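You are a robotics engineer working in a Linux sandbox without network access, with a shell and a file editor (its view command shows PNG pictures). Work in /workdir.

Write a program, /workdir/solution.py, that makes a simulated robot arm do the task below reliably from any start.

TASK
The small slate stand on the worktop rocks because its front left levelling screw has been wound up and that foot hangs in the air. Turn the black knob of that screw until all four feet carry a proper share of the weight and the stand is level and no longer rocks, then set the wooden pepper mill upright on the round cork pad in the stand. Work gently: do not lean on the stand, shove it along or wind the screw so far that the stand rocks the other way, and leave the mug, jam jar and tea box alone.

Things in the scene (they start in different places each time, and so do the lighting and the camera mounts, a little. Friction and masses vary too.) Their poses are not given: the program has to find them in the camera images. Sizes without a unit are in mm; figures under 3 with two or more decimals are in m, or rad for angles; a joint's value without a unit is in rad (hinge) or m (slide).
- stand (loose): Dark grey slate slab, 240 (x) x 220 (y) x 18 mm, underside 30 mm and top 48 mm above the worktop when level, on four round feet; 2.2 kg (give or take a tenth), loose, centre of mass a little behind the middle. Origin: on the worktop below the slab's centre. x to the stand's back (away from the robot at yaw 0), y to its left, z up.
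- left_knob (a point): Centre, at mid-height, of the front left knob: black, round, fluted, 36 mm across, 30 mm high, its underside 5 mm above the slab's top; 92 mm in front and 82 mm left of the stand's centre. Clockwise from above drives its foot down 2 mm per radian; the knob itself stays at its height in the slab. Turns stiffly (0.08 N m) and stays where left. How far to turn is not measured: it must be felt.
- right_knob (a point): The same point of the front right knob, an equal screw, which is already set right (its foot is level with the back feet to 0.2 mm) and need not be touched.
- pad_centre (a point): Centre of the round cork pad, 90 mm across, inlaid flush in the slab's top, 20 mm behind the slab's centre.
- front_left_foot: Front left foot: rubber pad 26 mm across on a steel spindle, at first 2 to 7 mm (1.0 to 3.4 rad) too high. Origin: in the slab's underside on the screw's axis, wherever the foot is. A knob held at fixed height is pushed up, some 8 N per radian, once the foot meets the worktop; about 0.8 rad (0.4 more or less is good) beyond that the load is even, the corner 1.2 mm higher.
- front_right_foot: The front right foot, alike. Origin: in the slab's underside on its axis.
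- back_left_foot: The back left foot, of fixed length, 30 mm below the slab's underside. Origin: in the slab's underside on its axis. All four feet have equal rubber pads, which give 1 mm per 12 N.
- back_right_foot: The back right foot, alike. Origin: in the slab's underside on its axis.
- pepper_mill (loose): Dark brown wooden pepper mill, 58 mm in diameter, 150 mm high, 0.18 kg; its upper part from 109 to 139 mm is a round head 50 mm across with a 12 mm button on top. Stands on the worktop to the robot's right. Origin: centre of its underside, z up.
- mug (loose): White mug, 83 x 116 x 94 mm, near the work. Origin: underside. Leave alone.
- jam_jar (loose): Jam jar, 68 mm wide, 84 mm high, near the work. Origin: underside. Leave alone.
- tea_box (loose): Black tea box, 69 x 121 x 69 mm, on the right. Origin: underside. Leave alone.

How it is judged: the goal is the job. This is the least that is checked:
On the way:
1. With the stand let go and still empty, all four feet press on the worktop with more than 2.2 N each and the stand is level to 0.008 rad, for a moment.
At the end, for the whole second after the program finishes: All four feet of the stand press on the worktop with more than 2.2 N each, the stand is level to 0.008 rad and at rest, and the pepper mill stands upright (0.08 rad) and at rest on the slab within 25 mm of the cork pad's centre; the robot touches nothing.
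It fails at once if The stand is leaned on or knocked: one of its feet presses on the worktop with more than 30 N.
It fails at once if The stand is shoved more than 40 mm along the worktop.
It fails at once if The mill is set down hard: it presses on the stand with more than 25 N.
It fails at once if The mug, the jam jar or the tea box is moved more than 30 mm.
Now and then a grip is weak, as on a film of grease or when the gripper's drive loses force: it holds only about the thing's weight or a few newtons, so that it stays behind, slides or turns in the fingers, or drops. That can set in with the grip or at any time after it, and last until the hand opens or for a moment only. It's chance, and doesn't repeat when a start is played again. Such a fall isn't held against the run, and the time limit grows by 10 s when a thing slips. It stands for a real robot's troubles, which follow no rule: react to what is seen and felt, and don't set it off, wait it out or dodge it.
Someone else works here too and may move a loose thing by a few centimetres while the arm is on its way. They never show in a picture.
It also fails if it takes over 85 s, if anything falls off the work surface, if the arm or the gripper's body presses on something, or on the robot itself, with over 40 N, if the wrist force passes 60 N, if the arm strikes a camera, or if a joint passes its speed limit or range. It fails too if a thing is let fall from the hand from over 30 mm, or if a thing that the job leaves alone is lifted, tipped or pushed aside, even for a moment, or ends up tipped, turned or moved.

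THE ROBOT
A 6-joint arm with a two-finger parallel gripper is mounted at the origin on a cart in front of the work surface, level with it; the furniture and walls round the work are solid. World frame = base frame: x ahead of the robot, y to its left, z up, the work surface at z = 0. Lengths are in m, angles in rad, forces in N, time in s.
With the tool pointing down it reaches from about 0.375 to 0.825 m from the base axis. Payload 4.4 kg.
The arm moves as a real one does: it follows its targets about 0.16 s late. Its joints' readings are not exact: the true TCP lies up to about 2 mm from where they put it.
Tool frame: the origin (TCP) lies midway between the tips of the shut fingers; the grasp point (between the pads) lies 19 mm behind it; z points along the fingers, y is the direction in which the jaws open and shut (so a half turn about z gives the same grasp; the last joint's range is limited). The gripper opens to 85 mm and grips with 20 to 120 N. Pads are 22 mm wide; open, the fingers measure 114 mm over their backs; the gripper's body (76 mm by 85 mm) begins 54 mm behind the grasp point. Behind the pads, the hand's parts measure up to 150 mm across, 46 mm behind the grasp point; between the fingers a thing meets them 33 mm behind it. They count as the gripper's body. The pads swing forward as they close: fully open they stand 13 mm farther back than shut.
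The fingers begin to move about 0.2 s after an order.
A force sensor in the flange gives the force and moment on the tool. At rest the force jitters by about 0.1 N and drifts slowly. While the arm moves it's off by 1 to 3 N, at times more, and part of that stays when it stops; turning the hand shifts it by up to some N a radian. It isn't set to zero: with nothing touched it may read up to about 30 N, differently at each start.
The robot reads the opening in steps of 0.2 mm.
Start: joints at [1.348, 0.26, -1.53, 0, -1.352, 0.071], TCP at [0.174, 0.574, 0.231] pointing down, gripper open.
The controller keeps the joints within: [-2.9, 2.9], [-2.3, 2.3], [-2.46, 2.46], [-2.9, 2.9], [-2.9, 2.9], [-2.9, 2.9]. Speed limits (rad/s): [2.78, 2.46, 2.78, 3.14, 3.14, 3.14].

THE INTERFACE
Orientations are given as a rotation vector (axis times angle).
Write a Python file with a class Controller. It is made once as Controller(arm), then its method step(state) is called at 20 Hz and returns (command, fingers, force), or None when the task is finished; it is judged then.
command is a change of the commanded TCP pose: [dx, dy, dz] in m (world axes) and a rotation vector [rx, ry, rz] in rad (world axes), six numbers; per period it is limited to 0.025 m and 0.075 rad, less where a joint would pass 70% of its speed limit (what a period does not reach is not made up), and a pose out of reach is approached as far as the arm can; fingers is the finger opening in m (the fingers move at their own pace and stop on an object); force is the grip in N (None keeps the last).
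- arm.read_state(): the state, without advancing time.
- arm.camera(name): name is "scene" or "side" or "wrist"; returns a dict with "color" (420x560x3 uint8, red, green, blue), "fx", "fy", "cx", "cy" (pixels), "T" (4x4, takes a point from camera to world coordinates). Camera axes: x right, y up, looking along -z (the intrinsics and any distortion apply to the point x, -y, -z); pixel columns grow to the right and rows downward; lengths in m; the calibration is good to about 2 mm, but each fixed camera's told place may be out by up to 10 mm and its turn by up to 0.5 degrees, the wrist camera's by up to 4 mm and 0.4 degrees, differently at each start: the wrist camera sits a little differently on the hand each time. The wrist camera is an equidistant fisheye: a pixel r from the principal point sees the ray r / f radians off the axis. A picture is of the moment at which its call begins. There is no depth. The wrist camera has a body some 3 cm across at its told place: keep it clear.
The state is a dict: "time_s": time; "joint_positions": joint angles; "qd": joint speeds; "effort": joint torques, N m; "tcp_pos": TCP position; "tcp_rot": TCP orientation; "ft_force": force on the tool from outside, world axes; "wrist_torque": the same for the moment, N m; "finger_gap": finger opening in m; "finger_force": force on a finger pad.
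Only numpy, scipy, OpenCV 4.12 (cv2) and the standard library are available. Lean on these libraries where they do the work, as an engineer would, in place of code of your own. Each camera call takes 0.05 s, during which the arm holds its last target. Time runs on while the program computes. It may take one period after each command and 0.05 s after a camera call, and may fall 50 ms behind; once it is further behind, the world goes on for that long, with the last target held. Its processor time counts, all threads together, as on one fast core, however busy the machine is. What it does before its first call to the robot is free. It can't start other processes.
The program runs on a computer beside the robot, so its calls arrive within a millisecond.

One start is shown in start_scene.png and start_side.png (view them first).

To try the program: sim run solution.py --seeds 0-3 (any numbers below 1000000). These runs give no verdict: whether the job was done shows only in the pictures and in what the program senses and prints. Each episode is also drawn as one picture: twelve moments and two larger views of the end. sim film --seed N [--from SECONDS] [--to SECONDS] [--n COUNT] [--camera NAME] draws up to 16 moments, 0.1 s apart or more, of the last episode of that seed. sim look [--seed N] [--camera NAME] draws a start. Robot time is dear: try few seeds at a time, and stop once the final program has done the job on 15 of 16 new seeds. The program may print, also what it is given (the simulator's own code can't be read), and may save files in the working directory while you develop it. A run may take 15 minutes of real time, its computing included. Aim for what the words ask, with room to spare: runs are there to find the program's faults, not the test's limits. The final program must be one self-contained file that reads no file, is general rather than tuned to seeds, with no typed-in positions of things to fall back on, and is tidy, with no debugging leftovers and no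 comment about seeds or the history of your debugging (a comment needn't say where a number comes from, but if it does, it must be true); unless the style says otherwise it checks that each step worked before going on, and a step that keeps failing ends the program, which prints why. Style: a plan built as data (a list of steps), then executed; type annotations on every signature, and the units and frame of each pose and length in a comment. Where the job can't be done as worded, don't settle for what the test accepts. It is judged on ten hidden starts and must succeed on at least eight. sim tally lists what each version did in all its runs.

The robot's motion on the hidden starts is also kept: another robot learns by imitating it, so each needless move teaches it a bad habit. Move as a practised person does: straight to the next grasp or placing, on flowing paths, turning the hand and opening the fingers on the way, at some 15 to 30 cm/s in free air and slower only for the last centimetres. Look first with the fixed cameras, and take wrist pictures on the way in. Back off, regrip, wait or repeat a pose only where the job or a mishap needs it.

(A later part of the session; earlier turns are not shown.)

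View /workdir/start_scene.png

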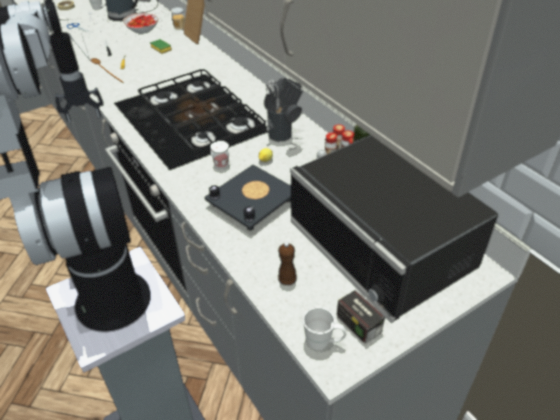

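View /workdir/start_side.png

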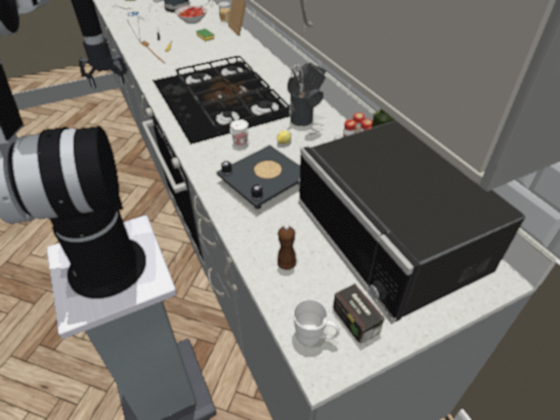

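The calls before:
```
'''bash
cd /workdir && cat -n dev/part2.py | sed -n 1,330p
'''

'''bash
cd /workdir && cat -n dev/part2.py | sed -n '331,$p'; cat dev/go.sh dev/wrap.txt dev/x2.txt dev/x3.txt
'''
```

```text
     1	
     2	
     3	# ---------------------------------------------------------------- moving
     4	
     5	PERIOD = 0.05  # s per command, and per picture
     6	CRUISE, ACCELERATION, TURN_RATE = 0.25, 0.7, 1.3  # m/s, m/s^2, rad/s
     7	FULLY_OPEN = 0.085  # m
     8	LIGHT_GRIP, FIRM_GRIP = 20.0, 40.0  # N
     9	
    10	State = dict[str, Any]
    11	Command = tuple[Array, float, float]
    12	Action = Generator[None, None, None]  # yields once per control period
    13	
    14	
    15	class StepFailed(Exception):
    16	    """A step did not do what it should; the message says why."""
    17	
    18	
    19	def orientation(yaw: float, lean_x: float, lean_y: float) -> Rotation:
    20	    """Tool frame pointing down with its x (the camera's side) at yaw, then leaned about x and y (rad)."""
    21	    return Rotation.from_rotvec([lean_x, lean_y, 0]) * Rotation.from_euler("ZX", [yaw, np.pi])
    22	
    23	
    24	def wrapped(angle: float) -> float:
    25	    return (angle + np.pi) % (2 * np.pi) - np.pi
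    26	
    27	
    28	def capped(vector: Array, size: float) -> Array:
    29	    return vector * min(1.0, size / (np.linalg.norm(vector) + 1e-12))
    30	
    31	
    32	class Path:
    33	    """A rounded path of hand poses (x, y, z in m, yaw and lean in rad) with its speed limits."""
    34	
    35	    def __init__(self, start: Array, corners: Sequence[Array], angles: Sequence[float],
    36	                 end_speed: float, creep: float, braking: float) -> None:
    37	        """From the pose start past corners (m) to the yaw and lean in angles (rad).
    38	
    39	        The last creep (m) is taken at end_speed (m/s); before it the speed falls by braking (1/s).
    40	        """
    41	        control = np.vstack([start[:3], *corners])
    42	        degree = min(2, len(control) - 1)
    43	        knots = np.pad(np.linspace(0, 1, len(control) - degree + 1), degree, "edge")
    44	        points = BSpline(knots, control, degree)(np.linspace(0, 1, 200))
    45	        chords = np.diff(points, axis=0)
    46	        lengths = np.linalg.norm(chords, axis=1) + 1e-7
    47	        # The hand turns on the way and has done so before the last centimetres.
    48	        share = np.minimum(np.cumsum(lengths) / max(lengths.sum() - 0.05, 0.8 * lengths.sum()), 1)
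    49	        ramp = np.r_[0, np.cumsum(np.minimum(np.minimum(share, 1 - share), 0.15) * lengths)]
    50	        turned = np.outer(ramp / ramp[-1], np.asarray(angles) - start[3:])
    51	        self.poses = np.column_stack([points, start[3:] + turned])
    52	        turns = np.linalg.norm(np.diff(turned, axis=0), axis=1)
    53	        steps = np.maximum(lengths, turns * CRUISE / TURN_RATE)  # m; a turn counts as a length
    54	        self.along = np.r_[0, np.cumsum(steps)]
    55	        self.length = float(self.along[-1])
    56	        bend = np.linalg.norm(np.gradient(chords / steps[:, None], axis=0), axis=1) / steps
    57	        self.speeds = np.minimum(np.sqrt(ACCELERATION / np.maximum(np.r_[0, bend], 1e-3)), CRUISE)
    58	        self.speeds = np.minimum(self.speeds, end_speed + braking * np.maximum(self.length - self.along - creep, 0))
    59	        for i in reversed(range(len(steps))):
    60	            self.speeds[i] = min(self.speeds[i], np.sqrt(self.speeds[i + 1] ** 2 + 2 * ACCELERATION * steps[i]))
    61	
    62	    def pose(self, along: float) -> Array:
    63	        return np.array([np.interp(along, self.along, column) for column in self.poses.T])
    64	
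    65	    def speed(self, along: float) -> float:
    66	        return float(np.interp(along, self.along, self.speeds))
    67	
    68	
    69	class Hand:
    70	    """What the hand senses, the pose it is sent to, and its basic motions."""
    71	
    72	    def __init__(self, arm: Any) -> None:
    73	        self.arm = arm
    74	        self.history: list[State] = [arm.read_state()]
    75	        self.sent_position, self.sent_rotation = self.position, self.rotation
    76	        # x, y, z of the TCP (m), yaw and lean about x and y (rad)
    77	        self.target = np.r_[self.position, bearing(self.rotation.apply([1, 0, 0])), 0.0, 0.0]
    78	        self.opening, self.grip = FULLY_OPEN, LIGHT_GRIP  # m, N
    79	        self.camera_shift = np.zeros(3)  # m, tool frame
    80	        self.last_look = -np.inf  # s
    81	        self.dt = PERIOD  # s that the next command has to cover
    82	        self.velocity = np.zeros(3)  # m/s, of the target
    83	
    84	    @property
    85	    def state(self) -> State:
    86	        return self.history[-1]
    87	
    88	    @property
    89	    def now(self) -> float:
    90	        return self.state["time_s"]
    91	
    92	    @property
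    93	    def position(self) -> Array:
    94	        return np.array(self.state["tcp_pos"])
    95	
    96	    @property
    97	    def rotation(self) -> Rotation:
    98	        return Rotation.from_rotvec(self.state["tcp_rot"])
    99	
   100	    @property
   101	    def wrist_angle(self) -> float:
   102	        """The last joint (rad); it grows as the hand turns clockwise seen from above."""
   103	        return self.state["joint_positions"][5]
   104	
   105	    @property
   106	    def gap(self) -> float:
   107	        return self.state["finger_gap"]
   108	
   109	    def upward_force(self, periods: int = 1) -> float:
   110	        """N more than at the start, as the median of the last periods."""
   111	        readings = [state["ft_force"][2] for state in self.history[-periods:]]
   112	        return float(np.median(readings) - self.history[0]["ft_force"][2])
   113	
   114	    def gripping(self) -> bool:
   115	        return self.state["finger_force"] > 0.55 * LIGHT_GRIP
   116	
   117	    def settled(self) -> bool:
   118	        """Whether the hand has come to rest at its target's height."""
   119	        moved = np.linalg.norm(self.position - self.history[-2]["tcp_pos"])
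   120	        return moved < 3e-4 and abs(self.position[2] - self.target[2]) < 8e-4
   121	
   122	    def update(self, state: State) -> None:
   123	        self.history.append(state)
   124	        self.dt = PERIOD
   125	
   126	    def command(self) -> Command:
   127	        """The step towards the target, small enough for the arm to take it whole."""
   128	        move = capped(self.target[:3] - self.sent_position, 0.022)
   129	        base_turn = np.linalg.norm(move[:2]) / np.linalg.norm(self.sent_position[:2])
   130	        turn = (orientation(*self.target[3:]) * self.sent_rotation.inv()).as_rotvec()
   131	        turn = capped(turn, min(0.074, 0.1 - base_turn))
   132	        self.velocity = move / self.dt
   133	        self.sent_position = self.sent_position + move
   134	        self.sent_rotation = Rotation.from_rotvec(turn) * self.sent_rotation
   135	        return np.r_[move, turn], self.opening, self.grip
   136	
   137	    def look(self, camera: str = "wrist") -> View:
   138	        """Take a picture; the state is brought up to its moment."""
   139	        self.history[-1] = self.arm.read_state()
   140	        shot = self.arm.camera(camera)
   141	        self.dt += PERIOD
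   142	        self.last_look = self.now
   143	        pose = np.array(shot["T"], float)
   144	        if camera == "wrist":
   145	            pose[:3, 3] += self.rotation.apply(self.camera_shift)
   146	        return View(white_balanced(shot["color"]), np.array([shot["fx"], shot["fy"]]),
   147	                    np.array([shot["cx"], shot["cy"]]), pose, camera == "wrist")
   148	
   149	    def look_due(self, every: float) -> bool:
   150	        return self.now - self.last_look > every - PERIOD / 2
   151	
   152	    def in_tool_frame(self, point: Array) -> Array:
   153	        return self.rotation.inv().apply(point - self.position)
   154	
   155	    def calibrate_camera(self) -> None:
   156	        """Find where the wrist camera really sits from how it sees the open fingers."""
   157	        view = self.look()
   158	        pose = np.eye(4)
   159	        pose[:3, :3] = self.rotation.inv().as_matrix() @ view.pose[:3, :3]
   160	        pose[:3, 3] = self.in_tool_frame(view.eye)
   161	        self.camera_shift += wrist_camera_shift(replace(view, pose=pose), self.gap)
   162	
   163	    def wait(self, seconds: float, until: Callable[[], bool] = lambda: False) -> Action:
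   164	        end = self.now + seconds - PERIOD / 2
   165	        while self.now < end and not until():
   166	            yield
   167	
   168	    def close(self, width: float, thing: str) -> Action:
   169	        """Grip a thing that is width (m) across."""
   170	        self.opening, self.grip = 0.0, LIGHT_GRIP
   171	        yield from self.wait(0.9, lambda: self.gripping() or self.gap < width / 2)
   172	        if abs(self.gap - width) > 0.008:
   173	            raise StepFailed(f"the fingers stopped at {1000 * self.gap:.0f} mm, not on the {thing}")
   174	        if not self.gripping():
   175	            raise StepFailed(f"the grip on the {thing} is weak")
   176	
   177	    def open(self, opening: float) -> Action:
   178	        """Start opening to opening (m), and go on once the pads are clear of what they held."""
   179	        clear = min(self.gap + 0.008, opening - 0.002)
   180	        self.opening = opening
   181	        yield from self.wait(1.5, lambda: self.gap >= clear)
   182	        if self.gap < clear:
   183	            raise StepFailed("the fingers did not open")
   184	
   185	    def glide(self, corners: Sequence[Array], yaw: float | None = None, lean: Sequence[float] = (0, 0), *,
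   186	              watch: Callable[[float], Array | None] | None = None, entry: float = 0.0,
   187	              until: Callable[[], bool] = lambda: False, end_speed: float = 0.025,
   188	              creep: float = 0.0, braking: float = 4.0) -> Action:
   189	        """Flow past corners (m) to the last of them, turning to yaw and lean (rad) on the way.
   190	
   191	        watch is told the length left (m) and answers where the goal (m) now is, or None while it
   192	        has not seen it. The last entry (m) is only travelled in line with a goal that was seen.
   193	        """
   194	        path = Path(self.target, corners, (self.target[3] if yaw is None else yaw, *lean), end_speed, creep, braking)
   195	        along, held = 0.0, 0.0
   196	        speed = first_speed = max(0.0, self.velocity @ (path.pose(0.002) - path.pose(0))[:3] / 0.002)
   197	        shift, drift, error = np.zeros(3), np.zeros(3), np.zeros(3)
   198	        while (along < path.length or np.linalg.norm(error[:2]) > 3e-4) and not until():
   199	            goal = watch(path.length - along) if watch else corners[-1]
   200	            error = np.zeros(3) if goal is None else goal - corners[-1] - shift
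   201	            drift += capped(capped(7 * error, 0.15) - drift, 1.5 * self.dt)
   202	            shift += drift * self.dt
   203	            # The joints break loose one by one, so a start from rest is eased.
   204	            limit = min(path.speed(along + speed * self.dt), first_speed + 0.025 + 6 * along)
   205	            if goal is None or np.linalg.norm(error) > 0.004:
   206	                limit = min(limit, 5 * max(path.length - along - entry, 0))
   207	                held += self.dt * (limit < 0.02)
   208	                if held > 2:
   209	                    raise StepFailed("the wrist camera does not find the goal")
   210	            speed = np.clip(limit, speed - 3 * ACCELERATION * self.dt, speed + ACCELERATION * self.dt)
   211	            along = min(along + speed * self.dt, path.length)
   212	            self.target = path.pose(along) + np.r_[shift, 0, 0, 0]
   213	            yield
   214	
   215	    def rise_to(self, height: float) -> Action:
   216	        """Straight up to z = height (m)."""
   217	        if self.target[2] < height - 0.002:
   218	            yield from self.glide([np.r_[self.target[:2], height]], lean=self.target[4:], end_speed=0.08)
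   219	
   220	    def reach(self, goal: Array, yaw: float, over: float, entry: float,
   221	              watch: Callable[[float], Array | None] | None = None, lean: Sequence[float] = (0, 0),
   222	              braking: float = 3.0) -> Action:
   223	        """Arch over at z = over (m) and come straight down on goal (m); back off from a knock."""
   224	        start = self.target[:3].copy()
   225	        corners = [goal]
   226	        if np.linalg.norm((goal - start)[:2]) > 0.015:
   227	            corners = [np.r_[goal[:2], over], goal + 0.02 * UP, goal]
   228	            if start[2] < over - 0.03:
   229	                corners = [start + 0.02 * UP, np.r_[start[:2], over], *corners]
   230	
   231	        def knocked() -> bool:
   232	            return self.upward_force() > 8
   233	
   234	        yield from self.glide(corners, yaw, lean, watch=watch, entry=entry, until=knocked, braking=braking)
   235	        if knocked():
   236	            self.target[:3] = self.position + 0.005 * UP
   237	            raise StepFailed("the fingers met something on the way down")
   238	
   239	
   240	# ---------------------------------------------------------------- feeling the foot
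   241	
   242	class FootGauge:
   243	    """Tells from the wrench on the hand and its height what the front left foot is doing.
   244	
   245	    The other three feet hold the corner with a third of a foot's stiffness. What pushes the
   246	    corner up beyond that is the load on the front left foot.
   247	    """
   248	
   249	    def __init__(self, idle: Sequence[State], free: Sequence[State], gripped: Sequence[State],
   250	                 stand_yaw: float, wound: float) -> None:
   251	        """Zero the gauge.
   252	
   253	        idle and free are states at rest with nothing touched: at another yaw, and just before the
   254	        grip. gripped follow the grip. The screw is wound (rad) past first touch already.
   255	        """
   256	        self.outward = Rotation.from_euler("z", stand_yaw).apply(OUTWARD)
   257	        self.zero_force = np.mean([state["ft_force"][2] for state in free])
   258	        # The moment's offset has a part fixed in the world and a part that turns with the hand.
   259	        (idle_yaw, idle_moment), (free_yaw, free_moment) = (
   260	            np.mean([self.yaw_and_moment(state) for state in states], axis=0) for states in (idle, free))
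   261	        swing = free_yaw - idle_yaw
   262	        self.turning_moment = (free_moment - idle_moment) * swing.conjugate() / (abs(swing) ** 2 + 0.01)
   263	        self.fixed_moment = free_moment - self.turning_moment * free_yaw
   264	        upward, _, push = (np.mean(values, axis=0) for values in zip(*map(self.forces, gripped)))
   265	        stiffness = FOOT_STIFFNESS * (4 / 3 if wound > 0.15 else 1 / 3)
   266	        corner = 0.75 * SCREW_PITCH * wound - push / stiffness  # gripping presses it down a little
   267	        self.zero_height = gripped[-1]["tcp_pos"][2] + upward / GRIP_STIFFNESS - corner
   268	        self.drift = 0.0  # N
   269	
   270	    @staticmethod
   271	    def yaw_and_moment(state: State) -> tuple[complex, complex]:
   272	        """The tool's x axis and the level part of the moment (N m), each as x + iy."""
   273	        axis = Rotation.from_rotvec(state["tcp_rot"]).apply([1, 0, 0])
   274	        return complex(*axis[:2]), complex(*state["wrist_torque"][:2])
   275	
   276	    def forces(self, state: State) -> tuple[float, Array, float]:
   277	        """On the hand (N): upward force, sideways force, and the two as one push against rocking.
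   278	
   279	        The sideways force is taken from the moment, which is the steadier reading.
   280	        """
   281	        yaw, moment = self.yaw_and_moment(state)
   282	        moment -= self.fixed_moment + self.turning_moment * yaw
   283	        sideways = np.array([-moment.imag, moment.real, 0]) / SENSOR_LEVER
   284	        upward = state["ft_force"][2] - self.zero_force
   285	        return upward, sideways, upward - SIDEWAYS_SHARE * sideways @ self.outward
   286	
   287	    def foot(self, state: State) -> tuple[float, float]:
   288	        """The foot's load (N) and, if it is down, how far (rad) it is wound past first touch."""
   289	        upward, _, push = self.forces(state)
   290	        corner = state["tcp_pos"][2] - self.zero_height + upward / GRIP_STIFFNESS
   291	        load = push + corner * FOOT_STIFFNESS / 3 - self.drift
   292	        return load, (corner + load / FOOT_STIFFNESS) / SCREW_PITCH
   293	
   294	
   295	# ---------------------------------------------------------------- the job
   296	
   297	KNOB_GRIP_HEIGHT = 0.066  # m, TCP
   298	MILL_GRIP_HEIGHT = HEAD_HEIGHT - GRASP_DEPTH  # m, TCP above the mill's underside
   299	KNOB_OPENING, LYING_OPENING = 0.056, 0.072  # m
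   300	KNOB_YAW = 1.7  # rad from the bearing: leaves the wrist room for the whole winding in one grip
   301	MILL_YAW = -2.5  # rad from the bearing: camera and fingers away from what stands at the back
   302	WRIST_END = 2.7  # rad
   303	WINDING_RATE = 0.8  # rad/s
   304	LANDED_LOAD = 3.0  # N on the foot that the sensor's noise does not reach
   305	LOOKING_HEIGHT = 0.27  # m, TCP: above everything on the worktop
   306	OVERRUN = 0.005  # m that a set-down may go on past the expected touch
   307	PINCH = 5.0  # N on a pad: holds the mill's head but lets it swivel
   308	TRIES = 4
   309	
   310	
   311	@dataclass(frozen=True)
   312	class Step:
   313	    """One step of the plan. If act fails, recover runs and the plan goes on at resume."""
   314	    name: str
   315	    act: Callable[[], Action]
   316	    recover: Callable[[], Action]
   317	    resume: str
   318	    needed: Callable[[], bool] = lambda: True
   319	
   320	
   321	@dataclass
   322	class Hold:
   323	    """How the mill sits in the fingers."""
   324	    button: Array  # m, tool frame: where the button appeared when it was gripped
   325	    gap: float  # m, when it was gripped
   326	    hang: float  # m from the TCP down to its underside, when it was gripped
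   327	    slide: float = 0.0  # m that it has slid down since
   328	    unseen: int = 0  # pictures in a row that did not show the button
   329	
   330
```

```text
   331	class Controller:
   332	    def __init__(self, arm: Any) -> None:
   333	        self.hand = Hand(arm)
   334	        self.pad = np.zeros(3)  # m, centre of the cork pad
   335	        self.stand_yaw = 0.0  # rad
   336	        self.mill = MillPose(np.zeros(3), UP)
   337	        self.hold: Hold | None = None
   338	        self.touch_direction: float | None = None  # rad from x: the knob's pointer as the foot landed
   339	        self.empty_worktop: View | None = None  # a picture from before the arm came in
   340	        self.ungripped: list[State] = []  # the moments before the fingers met the knob
   341	        self.plan = [
   342	            Step("survey", self.survey, self.pause, "survey"),
   343	            Step("grip the knob", self.grip_knob, self.back_off_knob, "grip the knob"),
   344	            Step("level the stand", self.wind_screw, self.release_knob, "grip the knob"),
   345	            Step("release the knob", self.release_knob, self.pause, "release the knob"),
   346	            Step("pull the mill clear", self.pull_mill_clear, self.retrieve_mill, "pull the mill clear",
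   347	                 needed=lambda: not self.mill.upright and not self.hand_fits(HEAD_HEIGHT)),
   348	            Step("stand the mill up", self.stand_mill_up, self.retrieve_mill, "pull the mill clear",
   349	                 needed=lambda: not self.mill.upright),
   350	            Step("grip the mill", self.grip_mill, self.retrieve_mill, "pull the mill clear",
   351	                 needed=lambda: not self.mill_on_pad()),
   352	            Step("set the mill on the pad", self.place_mill, self.retrieve_mill, "pull the mill clear",
   353	                 needed=lambda: self.hold is not None),
   354	            Step("withdraw and check", self.withdraw, self.retrieve_mill, "pull the mill clear"),
   355	        ]
   356	        self.program = self.execute()
   357	
   358	    def step(self, state: State) -> Command | None:
   359	        self.hand.update(state)
   360	        try:
   361	            next(self.program)
   362	        except StopIteration:
   363	            return None
   364	        return self.hand.command()
   365	
   366	    def execute(self) -> Action:
   367	        names = [step.name for step in self.plan]
   368	        failures: Counter[str] = Counter()
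   369	        index = 0
   370	        while index < len(self.plan):
   371	            step = self.plan[index]
   372	            try:
   373	                if step.needed():
   374	                    yield from step.act()
   375	                index += 1
   376	            except StepFailed as reason:
   377	                print(f"{self.hand.now:.1f} s: '{step.name}' failed: {reason}")
   378	                failures[step.name] += 1
   379	                try:
   380	                    yield from step.recover()
   381	                except StepFailed as further:
   382	                    print(f"Stopped: could not recover, {further}")
   383	                    return
   384	                if failures[step.name] >= TRIES:
   385	                    print(f"Stopped: '{step.name}' failed {TRIES} times")
   386	                    return
   387	                index = names.index(step.resume)
   388	        print(f"{self.hand.now:.1f} s: the stand is level and the mill is on its pad")
   389	
   390	    def pause(self) -> Action:
   391	        yield from self.hand.wait(0.3)
   392	
   393	    # The stand
   394	
   395	    @property
   396	    def hub(self) -> Array:
   397	        """Centre (m) of the top of the left knob."""
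   398	        return self.pad + Rotation.from_euler("z", self.stand_yaw).apply(LEFT_HUB - PAD_CENTRE)
   399	
   400	    def locate_stand(self, views: Sequence[View]) -> None:
   401	        found = [stand for stand in map(find_stand, views) if stand is not None]
   402	        if not found:
   403	            raise StepFailed("the fixed cameras do not show the stand")
   404	        self.pad, self.stand_yaw = (np.mean(values, axis=0) for values in zip(*found))
   405	
   406	    def survey(self) -> Action:
   407	        self.hand.calibrate_camera()
   408	        views = [self.hand.look("scene"), self.hand.look("side")]
   409	        self.locate_stand(views)
   410	        found = [mill.base for _, mill in (find_mill(view, 0.0) for view in views) if mill is not None]
   411	        if not found:
   412	            raise StepFailed("the fixed cameras do not show the mill")
   413	        self.mill, self.empty_worktop = MillPose(np.mean(found, axis=0), UP), views[-1]
   414	        yield
   415	
   416	    def grip_knob(self) -> Action:
   417	        hand, last_seen = self.hand, -np.inf
   418	
   419	        def watch(left: float) -> Array | None:
   420	            nonlocal last_seen
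   421	            if left < 0.2 and hand.look_due(0.15):
   422	                hub = find_hub(hand.look(), self.hub, 0.06)
   423	                if hub is not None:
   424	                    self.pad, last_seen = self.pad + hub - self.hub, hand.now
   425	            return np.r_[self.hub[:2], KNOB_GRIP_HEIGHT] if hand.now - last_seen < 0.4 else None
   426	
   427	        hand.opening = KNOB_OPENING
   428	        goal = np.r_[self.hub[:2], KNOB_GRIP_HEIGHT]
   429	        outward = Rotation.from_euler("z", self.stand_yaw).apply(OUTWARD)
   430	        lean = ROCK_ANGLE * np.cross(UP, outward) * (1 if self.touch_direction is None else 0.5)
   431	        regrip = np.linalg.norm(goal - hand.position) < 0.01 and hand.wrist_angle < WRIST_END - 1.2
   432	        yield from hand.reach(goal, hand.target[3] if regrip else bearing(goal) + KNOB_YAW, 0.16, 0.03, watch, lean[:2])
   433	        hand.opening = KNOB_WIDTH + 0.008
   434	        yield from hand.wait(1.0, hand.settled)
   435	        yield from hand.close(KNOB_WIDTH, "knob")
   436	        self.ungripped = [state for state in hand.history[-8:] if state["finger_force"] < 0.5][-3:]
   437	
   438	    def back_off_knob(self) -> Action:
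   439	        yield from self.release_knob()
   440	        yield from self.hand.rise_to(0.14)
   441	        self.locate_stand([self.hand.look("scene"), self.hand.look("side")])
   442	
   443	    def knob_in_hand(self) -> tuple[Array, float] | None:
   444	        """The gripped knob's hub (m) and the direction of its pointer (rad), in the tool frame."""
   445	        view = self.hand.look()
   446	        hub = find_hub(view, self.hand.position + (LEFT_HUB[2] - KNOB_GRIP_HEIGHT) * UP, 0.006)
   447	        angle = None if hub is None else pointer_angle(view, hub)
   448	        if angle is None:
   449	            return None
   450	        return self.hand.in_tool_frame(hub), bearing(self.hand.rotation.inv().apply(heading(angle)))
   451	
   452	    def wind_screw(self) -> Action:
   453	        """Turn clockwise until the foot is felt to land, then on until it carries its share."""
   454	        hand = self.hand
   455	        yield
   456	        first = self.knob_in_hand()
   457	        if first is None:
   458	            raise StepFailed("the knob is not seen between the fingers")
   459	        start_direction = bearing(hand.rotation.apply(heading(first[1])))
   460	        wound = 0.0 if self.touch_direction is None else max(wrapped(self.touch_direction - start_direction), 0.0)
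   461	        yield
   462	        gauge = FootGauge(hand.history[:3], self.ungripped, hand.history[-2:], self.stand_yaw, wound)
   463	        start_angle, start_yaw = hand.wrist_angle, hand.target[3]
   464	        touches: list[float] = []  # estimates of the turn (rad) at which the foot first touched
   465	        turned = sent = rate = 0.0  # rad clockwise since the grip, measured and commanded; rad/s
   466	        stop = room = WRIST_END - start_angle
   467	        while not -0.005 < sent - stop < 0.1 or abs(turned - sent) > 0.02:
   468	            advance = hand.wrist_angle - start_angle - turned
   469	            turned += advance
   470	            seen = self.knob_in_hand() if hand.look_due(0.3) else None
   471	            if seen: print('DBG slip', round(turned, 2), round(wrapped(seen[1] - first[1]), 3), ((seen[0] - first[0]) * 1000).round(2))
   472	            if not hand.gripping() or seen and (abs(wrapped(seen[1] - first[1])) > 0.08
   473	                                                or np.linalg.norm(seen[0] - first[0]) > 0.0012):
   474	                raise StepFailed("the knob slips in the fingers")
   475	
   476	            loads, past = np.transpose([gauge.foot(state) for state in hand.history[-3:]])
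   477	            if loads.min() > LANDED_LOAD:
   478	                touches.append(turned - past[-1])
   479	                self.touch_direction = start_direction - float(np.median(touches[:3]))
   480	            else:
   481	                touches.clear()
   482	                gauge.drift += np.clip(loads[-1], -1.5 * abs(advance), 1.5 * abs(advance))
   483	                if seen and not wound:
   484	                    self.touch_direction = None
   485	            stop = min(np.median(touches) + EVEN_TURN, room) if touches else room
   486	
   487	            if sent < stop:
   488	                rate = min(WINDING_RATE, rate + 3 * hand.dt, np.sqrt(6 * (stop - sent)))
   489	                sent = min(sent + rate * hand.dt, stop)
   490	            elif sent > stop + 0.1:
   491	                rate, sent = 0.0, sent - 0.5 * WINDING_RATE * hand.dt
   492	            hand.target[3] = start_yaw - sent
   493	            print('DBG g %.2f %.3f %.2f %.3f %.2f %.2f %.2f %.2f' % (hand.now, turned, loads[-1], past[-1], gauge.forces(hand.state)[2], gauge.drift, np.linalg.norm(gauge.forces(hand.state)[1]), 1000*(hand.position[2]-gauge.zero_height)))
   494	            yield
   495	
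   496	        felt = float(np.mean([gauge.foot(state)[1] for state in hand.history[-3:]]))
   497	        print('DBG end', touches and np.round(touches[::2], 2), round(sent, 2), round(felt, 2), round(wound, 2))
   498	        if not touches or stop == room:
   499	            raise StepFailed("the wrist is at the end of its range")
   500	        if abs(felt - EVEN_TURN) > 0.3:
   501	            raise StepFailed(f"the foot feels {felt:.2f} rad past its first touch, not {EVEN_TURN}")
   502	        print(f"{hand.now:.1f} s: turned the knob {turned:.2f} rad, {felt:.2f} rad past the foot's first touch")
   503	
   504	    def release_knob(self) -> Action:
   505	        yield from self.hand.open(KNOB_OPENING + 0.006)
   506	
   507	    # The mill
   508	
   509	    def outside_slab(self, point: Array) -> float:
   510	        """How far (m) a point lies outside the slab's outline; negative within it."""
   511	        local = Rotation.from_euler("z", -self.stand_yaw).apply(point - self.pad) + PAD_CENTRE
   512	        return float(np.max(np.abs(local[:2]) - SLAB_HALF))
   513	
   514	    def floor_under(self, point: Array) -> float:
   515	        return SLAB_TOP if self.outside_slab(point) < 0 else 0.0
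   516	
   517	    def mill_on_pad(self) -> bool:
   518	        return self.mill.upright and np.linalg.norm(self.mill.base - self.pad) < PAD_RADIUS - MILL_RADIUS
   519	
   520	    def see_standing_mill(self, view: View, base: Array, within: float) -> bool:
   521	        """Look for the mill standing within (m) of base (m), and note where it is."""
   522	        button = find_button(view, base + BUTTON_HEIGHT * UP, within)
   523	        if button is not None:
   524	            self.mill = MillPose(button - BUTTON_HEIGHT * UP, UP)
   525	        return button is not None
   526	
   527	    def grip_mill(self) -> Action:
   528	        hand, last_seen = self.hand, -np.inf
   529	
   530	        def watch(left: float) -> Array | None:
   531	            nonlocal last_seen
   532	            if left < 0.4:
   533	                hand.opening = FULLY_OPEN
   534	            if left < 0.22 and hand.look_due(0.15) and self.see_standing_mill(hand.look(), self.mill.base, 0.06):
   535	                last_seen = hand.now
   536	            return self.mill.at(MILL_GRIP_HEIGHT) if hand.now - last_seen < 0.4 else None
   537	
   538	        goal = self.mill.at(MILL_GRIP_HEIGHT)
   539	        yield from hand.reach(goal, bearing(goal) + MILL_YAW, goal[2] + 0.115, 0.055, watch)
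   540	        yield from hand.close(HEAD_WIDTH, "mill")
   541	        button = self.button_in_hand(hand.look())
   542	        if button is None:
   543	            raise StepFailed("the mill's button is not seen between the fingers")
   544	        self.hold = Hold(button, hand.gap, hand.position[2] - self.mill.base[2])
   545	
   546	    def button_in_hand(self, view: View) -> Array | None:
   547	        """Where (m, tool frame) the gripped mill's button appears."""
   548	        button = find_button(view, self.hand.position + (BUTTON_HEIGHT - MILL_GRIP_HEIGHT) * UP, 0.02)
   549	        return None if button is None else self.hand.in_tool_frame(button)
   550	
   551	    def watch_hold(self) -> View | None:
   552	        """If a picture is due, take it and note how far the mill has slid."""
   553	        if not self.hand.look_due(0.2):
   554	            return None
   555	        view = self.hand.look()
   556	        button = self.button_in_hand(view)
   557	        self.hold.unseen = self.hold.unseen + 1 if button is None else 0
   558	        if button is not None:
   559	            eye = self.hand.in_tool_frame(view.eye) - button
   560	            self.hold.slide = float(np.linalg.norm(button - self.hold.button) * abs(eye[2] / eye[0]))
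   561	        print('DBG carry', round(self.hand.now, 2), self.hand.position.round(4), None if button is None else (button * 1000).round(1), self.hand.gap, round(self.hand.state['finger_force'], 1))
   562	        return view
   563	
   564	    def mill_lost(self) -> bool:
   565	        slack = self.hand.state["finger_force"] < 0.3
   566	        return self.hand.gap < 0.7 * HEAD_WIDTH or self.hold.unseen >= (1 if slack else 3)
   567	
   568	    def lower_mill(self, corners: Sequence[Array], spot: Array,
   569	                   watch: Callable[[float], Array | None]) -> Generator[None, None, bool]:
   570	        """Carry the mill past corners (m) and down until it is felt to stand on spot (m), if it is.
   571	
   572	        watch is as for Hand.glide, but answers with the spot.
   573	        """
   574	        hand, hold = self.hand, self.hold
   575	        hanging: float | None = None  # N, upward force just before the touch
   576	
   577	        def hand_goal(place: Array) -> Array:
   578	            return place + (hold.hang + (hold.slide if hold.slide > 0.002 else 0) - OVERRUN) * UP
   579	
   580	        def follow(left: float) -> Array | None:
   581	            place = watch(left)
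   582	            return None if place is None else hand_goal(place)
   583	
   584	        def touched() -> bool:
   585	            nonlocal hanging
   586	            if hanging is None and hand.position[2] - hand_goal(spot)[2] < OVERRUN + 0.012:
   587	                hanging = min(hand.upward_force(8), 1.0)
   588	            return hand.upward_force() > (10 if hanging is None else hanging + 3.5)
   589	
   590	        yield from hand.glide([*corners, hand_goal(spot)], bearing(spot) + MILL_YAW, watch=follow,
   591	                              entry=OVERRUN + 0.01, until=lambda: touched() or self.mill_lost(),
   592	                              end_speed=0.005, creep=OVERRUN + 0.002)
   593	        if touched():
   594	            print('DBG touch', hand.position[2] - hold.hang - spot[2])
   595	            hand.target[2] = hand.position[2] + 0.0005
   596	        elif self.mill_lost():
   597	            hand.target[2] = max(hand.target[2], hand.position[2])
   598	        return touched()
   599	
   600	    def place_mill(self) -> Action:
   601	        hand, hold, seen_pad = self.hand, self.hold, False
   602	
   603	        def watch(left: float) -> Array | None:
   604	            nonlocal seen_pad
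   605	            if hand.position[2] > start[2] + 0.002:  # squeezing presses down, so only once it is lifted
   606	                hand.grip = FIRM_GRIP
   607	            view = self.watch_hold()
   608	            if hold.slide > 0.007 or abs(hand.gap - hold.gap) > 0.003 or not hand.gripping():
   609	                raise StepFailed("the mill slips in the fingers")
   610	            if view is not None and left < 0.12:
   611	                pad = find_pad(view, self.pad, 0.06, MillPose(hand.position - hold.hang * UP, UP))
   612	                if pad is not None:
   613	                    self.pad, seen_pad = pad, True
   614	            return self.pad if seen_pad else None
   615	
   616	        # Over the knobs, and in from the side of the stand before going towards its back.
   617	        start, over = hand.target[:3].copy(), hold.hang + LEFT_HUB[2] + 0.025
   618	        corners = [start + 0.005 * UP, np.r_[start[:2], over - 0.015], np.r_[self.pad[:2], over - 0.01]]
   619	        if self.outside_slab(start) > 0.02:
   620	            beside = self.pad[1] + np.clip(start[1] - self.pad[1], -0.1, 0.1)
   621	            corners.insert(2, np.array([min(start[0], self.pad[0] - 0.07), beside, over]))
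   622	        if not (yield from self.lower_mill(corners, self.pad, watch)):
   623	            raise StepFailed("the mill has fallen" if self.mill_lost() else "the mill was not felt to touch the pad")
   624	        self.hold, self.mill = None, MillPose(np.r_[hand.position[:2], SLAB_TOP], UP)
   625	
   626	    def withdraw(self) -> Action:
   627	        hand = self.hand
   628	        yield from hand.open(FULLY_OPEN)
   629	        yield from hand.rise_to(SLAB_TOP + BUTTON_HEIGHT + 0.03)
   630	        view = hand.look()
   631	        if not self.see_standing_mill(view, self.mill.base, 0.02):
   632	            raise StepFailed("the mill does not stand where it was set")
   633	        pad = find_pad(view, self.pad, 0.06, self.mill)
   634	        self.pad = self.pad if pad is None else pad
   635	        print('DBG final', self.mill.base, pad)
   636	        if not self.mill_on_pad():
   637	            raise StepFailed("the mill is not wholly on the pad")
   638	
   639	    # Mishaps with the mill
   640	
   641	    def put_mill_down(self) -> Action:
   642	        """Set a slipping mill on the worktop below it, or on the pad if the stand is in the way."""
   643	        ahead = self.hand.target[:3] + 0.25 * self.hand.velocity * (1, 1, 0)  # no jerk, or it swings
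   644	        spot = np.r_[ahead[:2], 0.0]
   645	        if self.outside_slab(spot) < MILL_RADIUS + 0.01:
   646	            spot = self.pad
   647	        corners = [np.r_[spot[:2], ahead[2]]]
   648	
   649	        def watch(left: float) -> Array:
   650	            self.watch_hold()
   651	            return spot
   652	
   653	        yield from self.lower_mill(corners, spot, watch)
   654	
   655	    def sight_mill(self) -> MillPose | None:
   656	        """The mill, standing or lying: from the wrist if that shows it well, else from a fixed camera."""
   657	        best_match, best = 0.0, None
   658	        for camera in ("wrist", "side", "scene"):
   659	            view = self.hand.look(camera)
   660	            for floor in (SLAB_TOP, 0.0):
   661	                match, mill = find_mill(view, floor, may_lie=True)
   662	                if mill is not None and match > best_match and self.floor_under(mill.at(MILL_MIDDLE)) == floor:
   663	                    best_match, best = match, mill
   664	            if best_match > 0.8:
   665	                break
   666	        print('DBG sight', round(self.hand.now, 2), camera, best_match, best)
   667	        return best
   668	
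   669	    def locate_resting_mill(self) -> Action:
   670	        """Look until two sightings agree, as a fallen mill may roll for a while."""
   671	        last, end = None, self.hand.now + 8
   672	        while self.hand.now < end:
   673	            mill = self.sight_mill()
   674	            if mill and last and np.linalg.norm(mill.at(HEAD_HEIGHT) - last.at(HEAD_HEIGHT)) < 0.005:
   675	                self.mill = mill
   676	                return
   677	            last = mill
   678	            yield
   679	            yield from self.hand.wait(0.25)
   680	        raise StepFailed("the mill is not seen at rest, standing or lying flat")
   681	
   682	    def retrieve_mill(self) -> Action:
   683	        """Get rid of a bad grip and find the mill again."""
   684	        hand = self.hand
   685	        if self.hold is not None and not self.mill_lost():
   686	            yield from self.put_mill_down()
   687	        self.hold = None
   688	        yield from hand.open(FULLY_OPEN)
   689	        yield from hand.wait(0.3)
   690	        below = np.r_[hand.position[:2], self.floor_under(hand.position)]
   691	        if not self.see_standing_mill(hand.look(), below, 0.02):
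   692	            yield from self.inspect_mill()
   693	
   694	    def inspect_mill(self) -> Action:
   695	        """Find the mill from above, and if it has fallen over, look again from right over it."""
   696	        hand = self.hand
   697	        yield from hand.rise_to(LOOKING_HEIGHT)
   698	        yield from self.locate_resting_mill()
   699	        if not self.mill.upright:
   700	            goal, yaw = self.lying_grasp(HEAD_HEIGHT)
   701	            if np.linalg.norm((goal - hand.position)[:2]) > 0.05 or abs(yaw - hand.target[3]) > 0.5:
   702	                yield from hand.glide([np.r_[goal[:2], LOOKING_HEIGHT]], yaw, end_speed=0.08)
   703	                yield from self.locate_resting_mill()
   704	
   705	    def lying_grasp(self, height: float) -> tuple[Array, float]:
   706	        """TCP (m) and yaw (rad) to grip the lying mill height (m) from its underside.
   707	
   708	        The camera goes over the mill's foot if the wrist allows.
   709	        """
   710	        goal = self.mill.at(height) - (GRASP_DEPTH - 0.003) * UP
   711	        turn = wrapped(bearing(-self.mill.axis) - bearing(goal))
   712	        return goal, bearing(goal) + (turn if abs(turn) < WRIST_END else wrapped(turn + np.pi))
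   713	
   714	    def hand_fits(self, height: float) -> bool:
   715	        """Whether the hand has room to grip the lying mill height (m) from its underside."""
   716	        goal, yaw = self.lying_grasp(height)
   717	        along, across = heading(yaw), heading(yaw + np.pi / 2)
   718	        finger_backs = [goal + a * along + b * across for a in (-0.015, 0.015) for b in (-0.055, 0.055)]
   719	        if goal[2] < SLAB_TOP and min(map(self.outside_slab, finger_backs)) < 0.01:
   720	            return False
   721	        # Behind the mill, the knuckles and the camera must be over bare worktop, not over something dark.
   722	        wide = [point * (1, 1, 0) for point in (goal + 0.085 * across, goal - 0.085 * across, goal + 0.1 * along)
   723	                if point[0] > goal[0] and self.outside_slab(point) > 0.01]
   724	        colours = [self.empty_worktop.colours(point[None, None])[0, 0] for point in wide]
   725	        return not any(rgb.max() < 100 and warmth(rgb) < 8 for rgb in colours)
   726	
   727	    def grip_lying_mill(self, height: float) -> Action:
   728	        if not self.hand_fits(height):
   729	            raise StepFailed("there is no room for the hand where the mill lies")
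   730	        goal, yaw = self.lying_grasp(height)
   731	        self.hand.opening = LYING_OPENING
   732	        yield from self.hand.reach(goal, yaw, goal[2] + 0.1, 0.0, braking=1.2)
   733	        yield from self.hand.close(HEAD_WIDTH, "fallen mill")
   734	
   735	    def pull_mill_clear(self) -> Action:
   736	        """Take the fallen mill by its body and draw it away from the stand."""
   737	        hand = self.hand
   738	        yield from self.grip_lying_mill(0.04)
   739	        start = hand.target[:3].copy()
   740	        end = start + 0.06 * heading(bearing(start - self.pad))
   741	        yield from hand.glide([start + 0.01 * UP, end + 0.01 * UP, end + 0.001 * UP])
   742	        yield from hand.open(LYING_OPENING)
   743	        yield from self.inspect_mill()
   744	        if not self.mill.upright and not self.hand_fits(HEAD_HEIGHT):
   745	            raise StepFailed("there is still no room for the hand at the mill's head")
   746	
   747	    def stand_mill_up(self) -> Action:
   748	        """Lift the fallen mill by a light pinch on its head, so that it swings upright, and set it down."""
   749	        hand = self.hand
   750	
   751	        def keep_pinch() -> bool:
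   752	            excess = hand.state["finger_force"] - PINCH
   753	            hand.opening = min(hand.opening + 7e-6 * excess, HEAD_WIDTH + 0.003)
   754	            return excess < 1
   755	
   756	        def goal_with_pinch(left: float) -> Array:
   757	            keep_pinch()
   758	            return above
   759	
   760	        def touched() -> bool:
   761	            return hand.upward_force() - hanging > 3
   762	
   763	        yield from self.grip_lying_mill(HEAD_HEIGHT)
   764	        yield from hand.wait(0.15)
   765	        hand.opening = hand.gap + 0.0005
   766	        yield from hand.wait(2.0, keep_pinch)
   767	        print('DBG pinch', hand.state["finger_force"], hand.gap)
   768	        base = np.r_[self.mill.at(MILL_MIDDLE)[:2], self.mill.base[2] - MILL_RADIUS]
   769	        above = base + (MILL_GRIP_HEIGHT + 0.018) * UP
   770	        yield from hand.glide([np.r_[hand.target[:2], above[2] - 0.03], above], watch=goal_with_pinch, braking=1.5)
   771	        yield from hand.wait(0.4)
   772	        v = hand.look(); print('DBG hang', hand.now, hand.state["finger_force"], hand.gap, self.button_in_hand(v))
   773	        hanging = hand.upward_force(5)
   774	        yield from hand.glide([base + (MILL_GRIP_HEIGHT - 0.002) * UP], until=touched, end_speed=0.01, creep=np.inf)
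   775	        print('DBG down', hand.position, touched())
   776	        hand.target[2] = hand.position[2]
   777	        yield from hand.open(FULLY_OPEN)
   778	        yield from hand.wait(0.8)
   779	        if not self.see_standing_mill(hand.look(), base, 0.04):
   780	            raise StepFailed("the mill did not stay standing")
#!/bin/bash
# usage: go.sh SEEDS [extra-wrapper]
cd /workdir; cat dev/part1.py dev/part2.py > dev/sol_dbg.py; cat dev/sol_dbg.py dev/wrap.txt $2 > dev/run.py
sim run dev/run.py --seeds $1 > data/out_$1.txt 2>&1; cp data/out_$1.txt data/last.txt


# ---- dev logging
import pickle as _pk, time as _tm
_C = Controller
class _Arm:
    def __init__(s, arm): s.a = arm; s.pics = []
    def read_state(s): s.last = s.a.read_state(); return s.last
    def camera(s, n):
        c = s.a.camera(n); s.pics.append((n, s.last, c)); return c
class Controller(_C):
    def __init__(self, arm):
        self._arm = _Arm(arm); self._log = []; super().__init__(self._arm); self._name = f'/workdir/data/r_{_tm.time_ns()}'
    def step(self, state):
        out = super().step(state)
        self._log.append(dict(state, cmd=out, target=self.hand.target.copy()))
        if len(self._log) % 10 == 0 or out is None: _pk.dump(self._log, open(self._name + '.log', 'wb'))
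        if out is None: _pk.dump(self._arm.pics[:60] + self._arm.pics[60:][-50:], open(self._name + '.pic', 'wb')); print('LOG', self._name)
        return out

_C2 = Controller
class Controller(_C2):
    # fault injection: skip the knob, knock the mill over, then run the recovery
    def __init__(self, arm):
        super().__init__(arm)
        self.plan[1:4] = [Step("topple", self.topple, self.retrieve_mill, "stand the mill up")]
    def topple(self):
        hand = self.hand
        d = heading(1.57 + 0.3 * np.sin(1e4 * self.mill.base[0]))
        p = self.mill.base - 0.06 * d + 0.115 * UP
        hand.opening = 0.0
        yield from hand.glide([p + 0.12 * UP, p], bearing(p) - 1.0)
        yield from hand.glide([p + 0.1 * d], end_speed=0.08, creep=np.inf)
        raise StepFailed("toppled on purpose")

_C2 = Controller
class Controller(_C2):
    # fault injection: ease the fingers to a few newtons, on the knob and on the mill, until the hand opens
    def __init__(self, arm):
        super().__init__(arm); self._n = 0; self._t = None; self._was = False; self._g = None; self._done = set()
    def step(self, state):
        out = super().step(state)
        if out is None: return None
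        held = out[1] == 0.0 and (state['finger_force'] > 5 or self._was)
        if held and not self._was: self._t = state['time_s']; self._g = None
        self._was = held
        kind = 'knob' if self.hold is None else 'mill'
        if self._g is not None and out[1] != 0.0: self._g = None
        k = (1e4 * self.stand_yaw) % 1
        if held and kind not in self._done and state['time_s'] - self._t > (KNOB_T if kind == 'knob' else MILL_T) * (0.3 + 1.4 * k):
            self._done.add(kind); self._g = state['finger_gap'] + 0.0005; self._k = kind; print('INJECT', kind, state['time_s'], state['tcp_pos'].round(3))
        if self._g is not None and held:
            want = 2.0 if self._k == 'knob' else 0.8
            self._g += float(np.clip(1.2e-5 * (state['finger_force'] - want), -2e-5, 1.5e-4))
            return out[0], self._g, out[2]
        return out
KNOB_T, MILL_T = 1.2, 0.9
```

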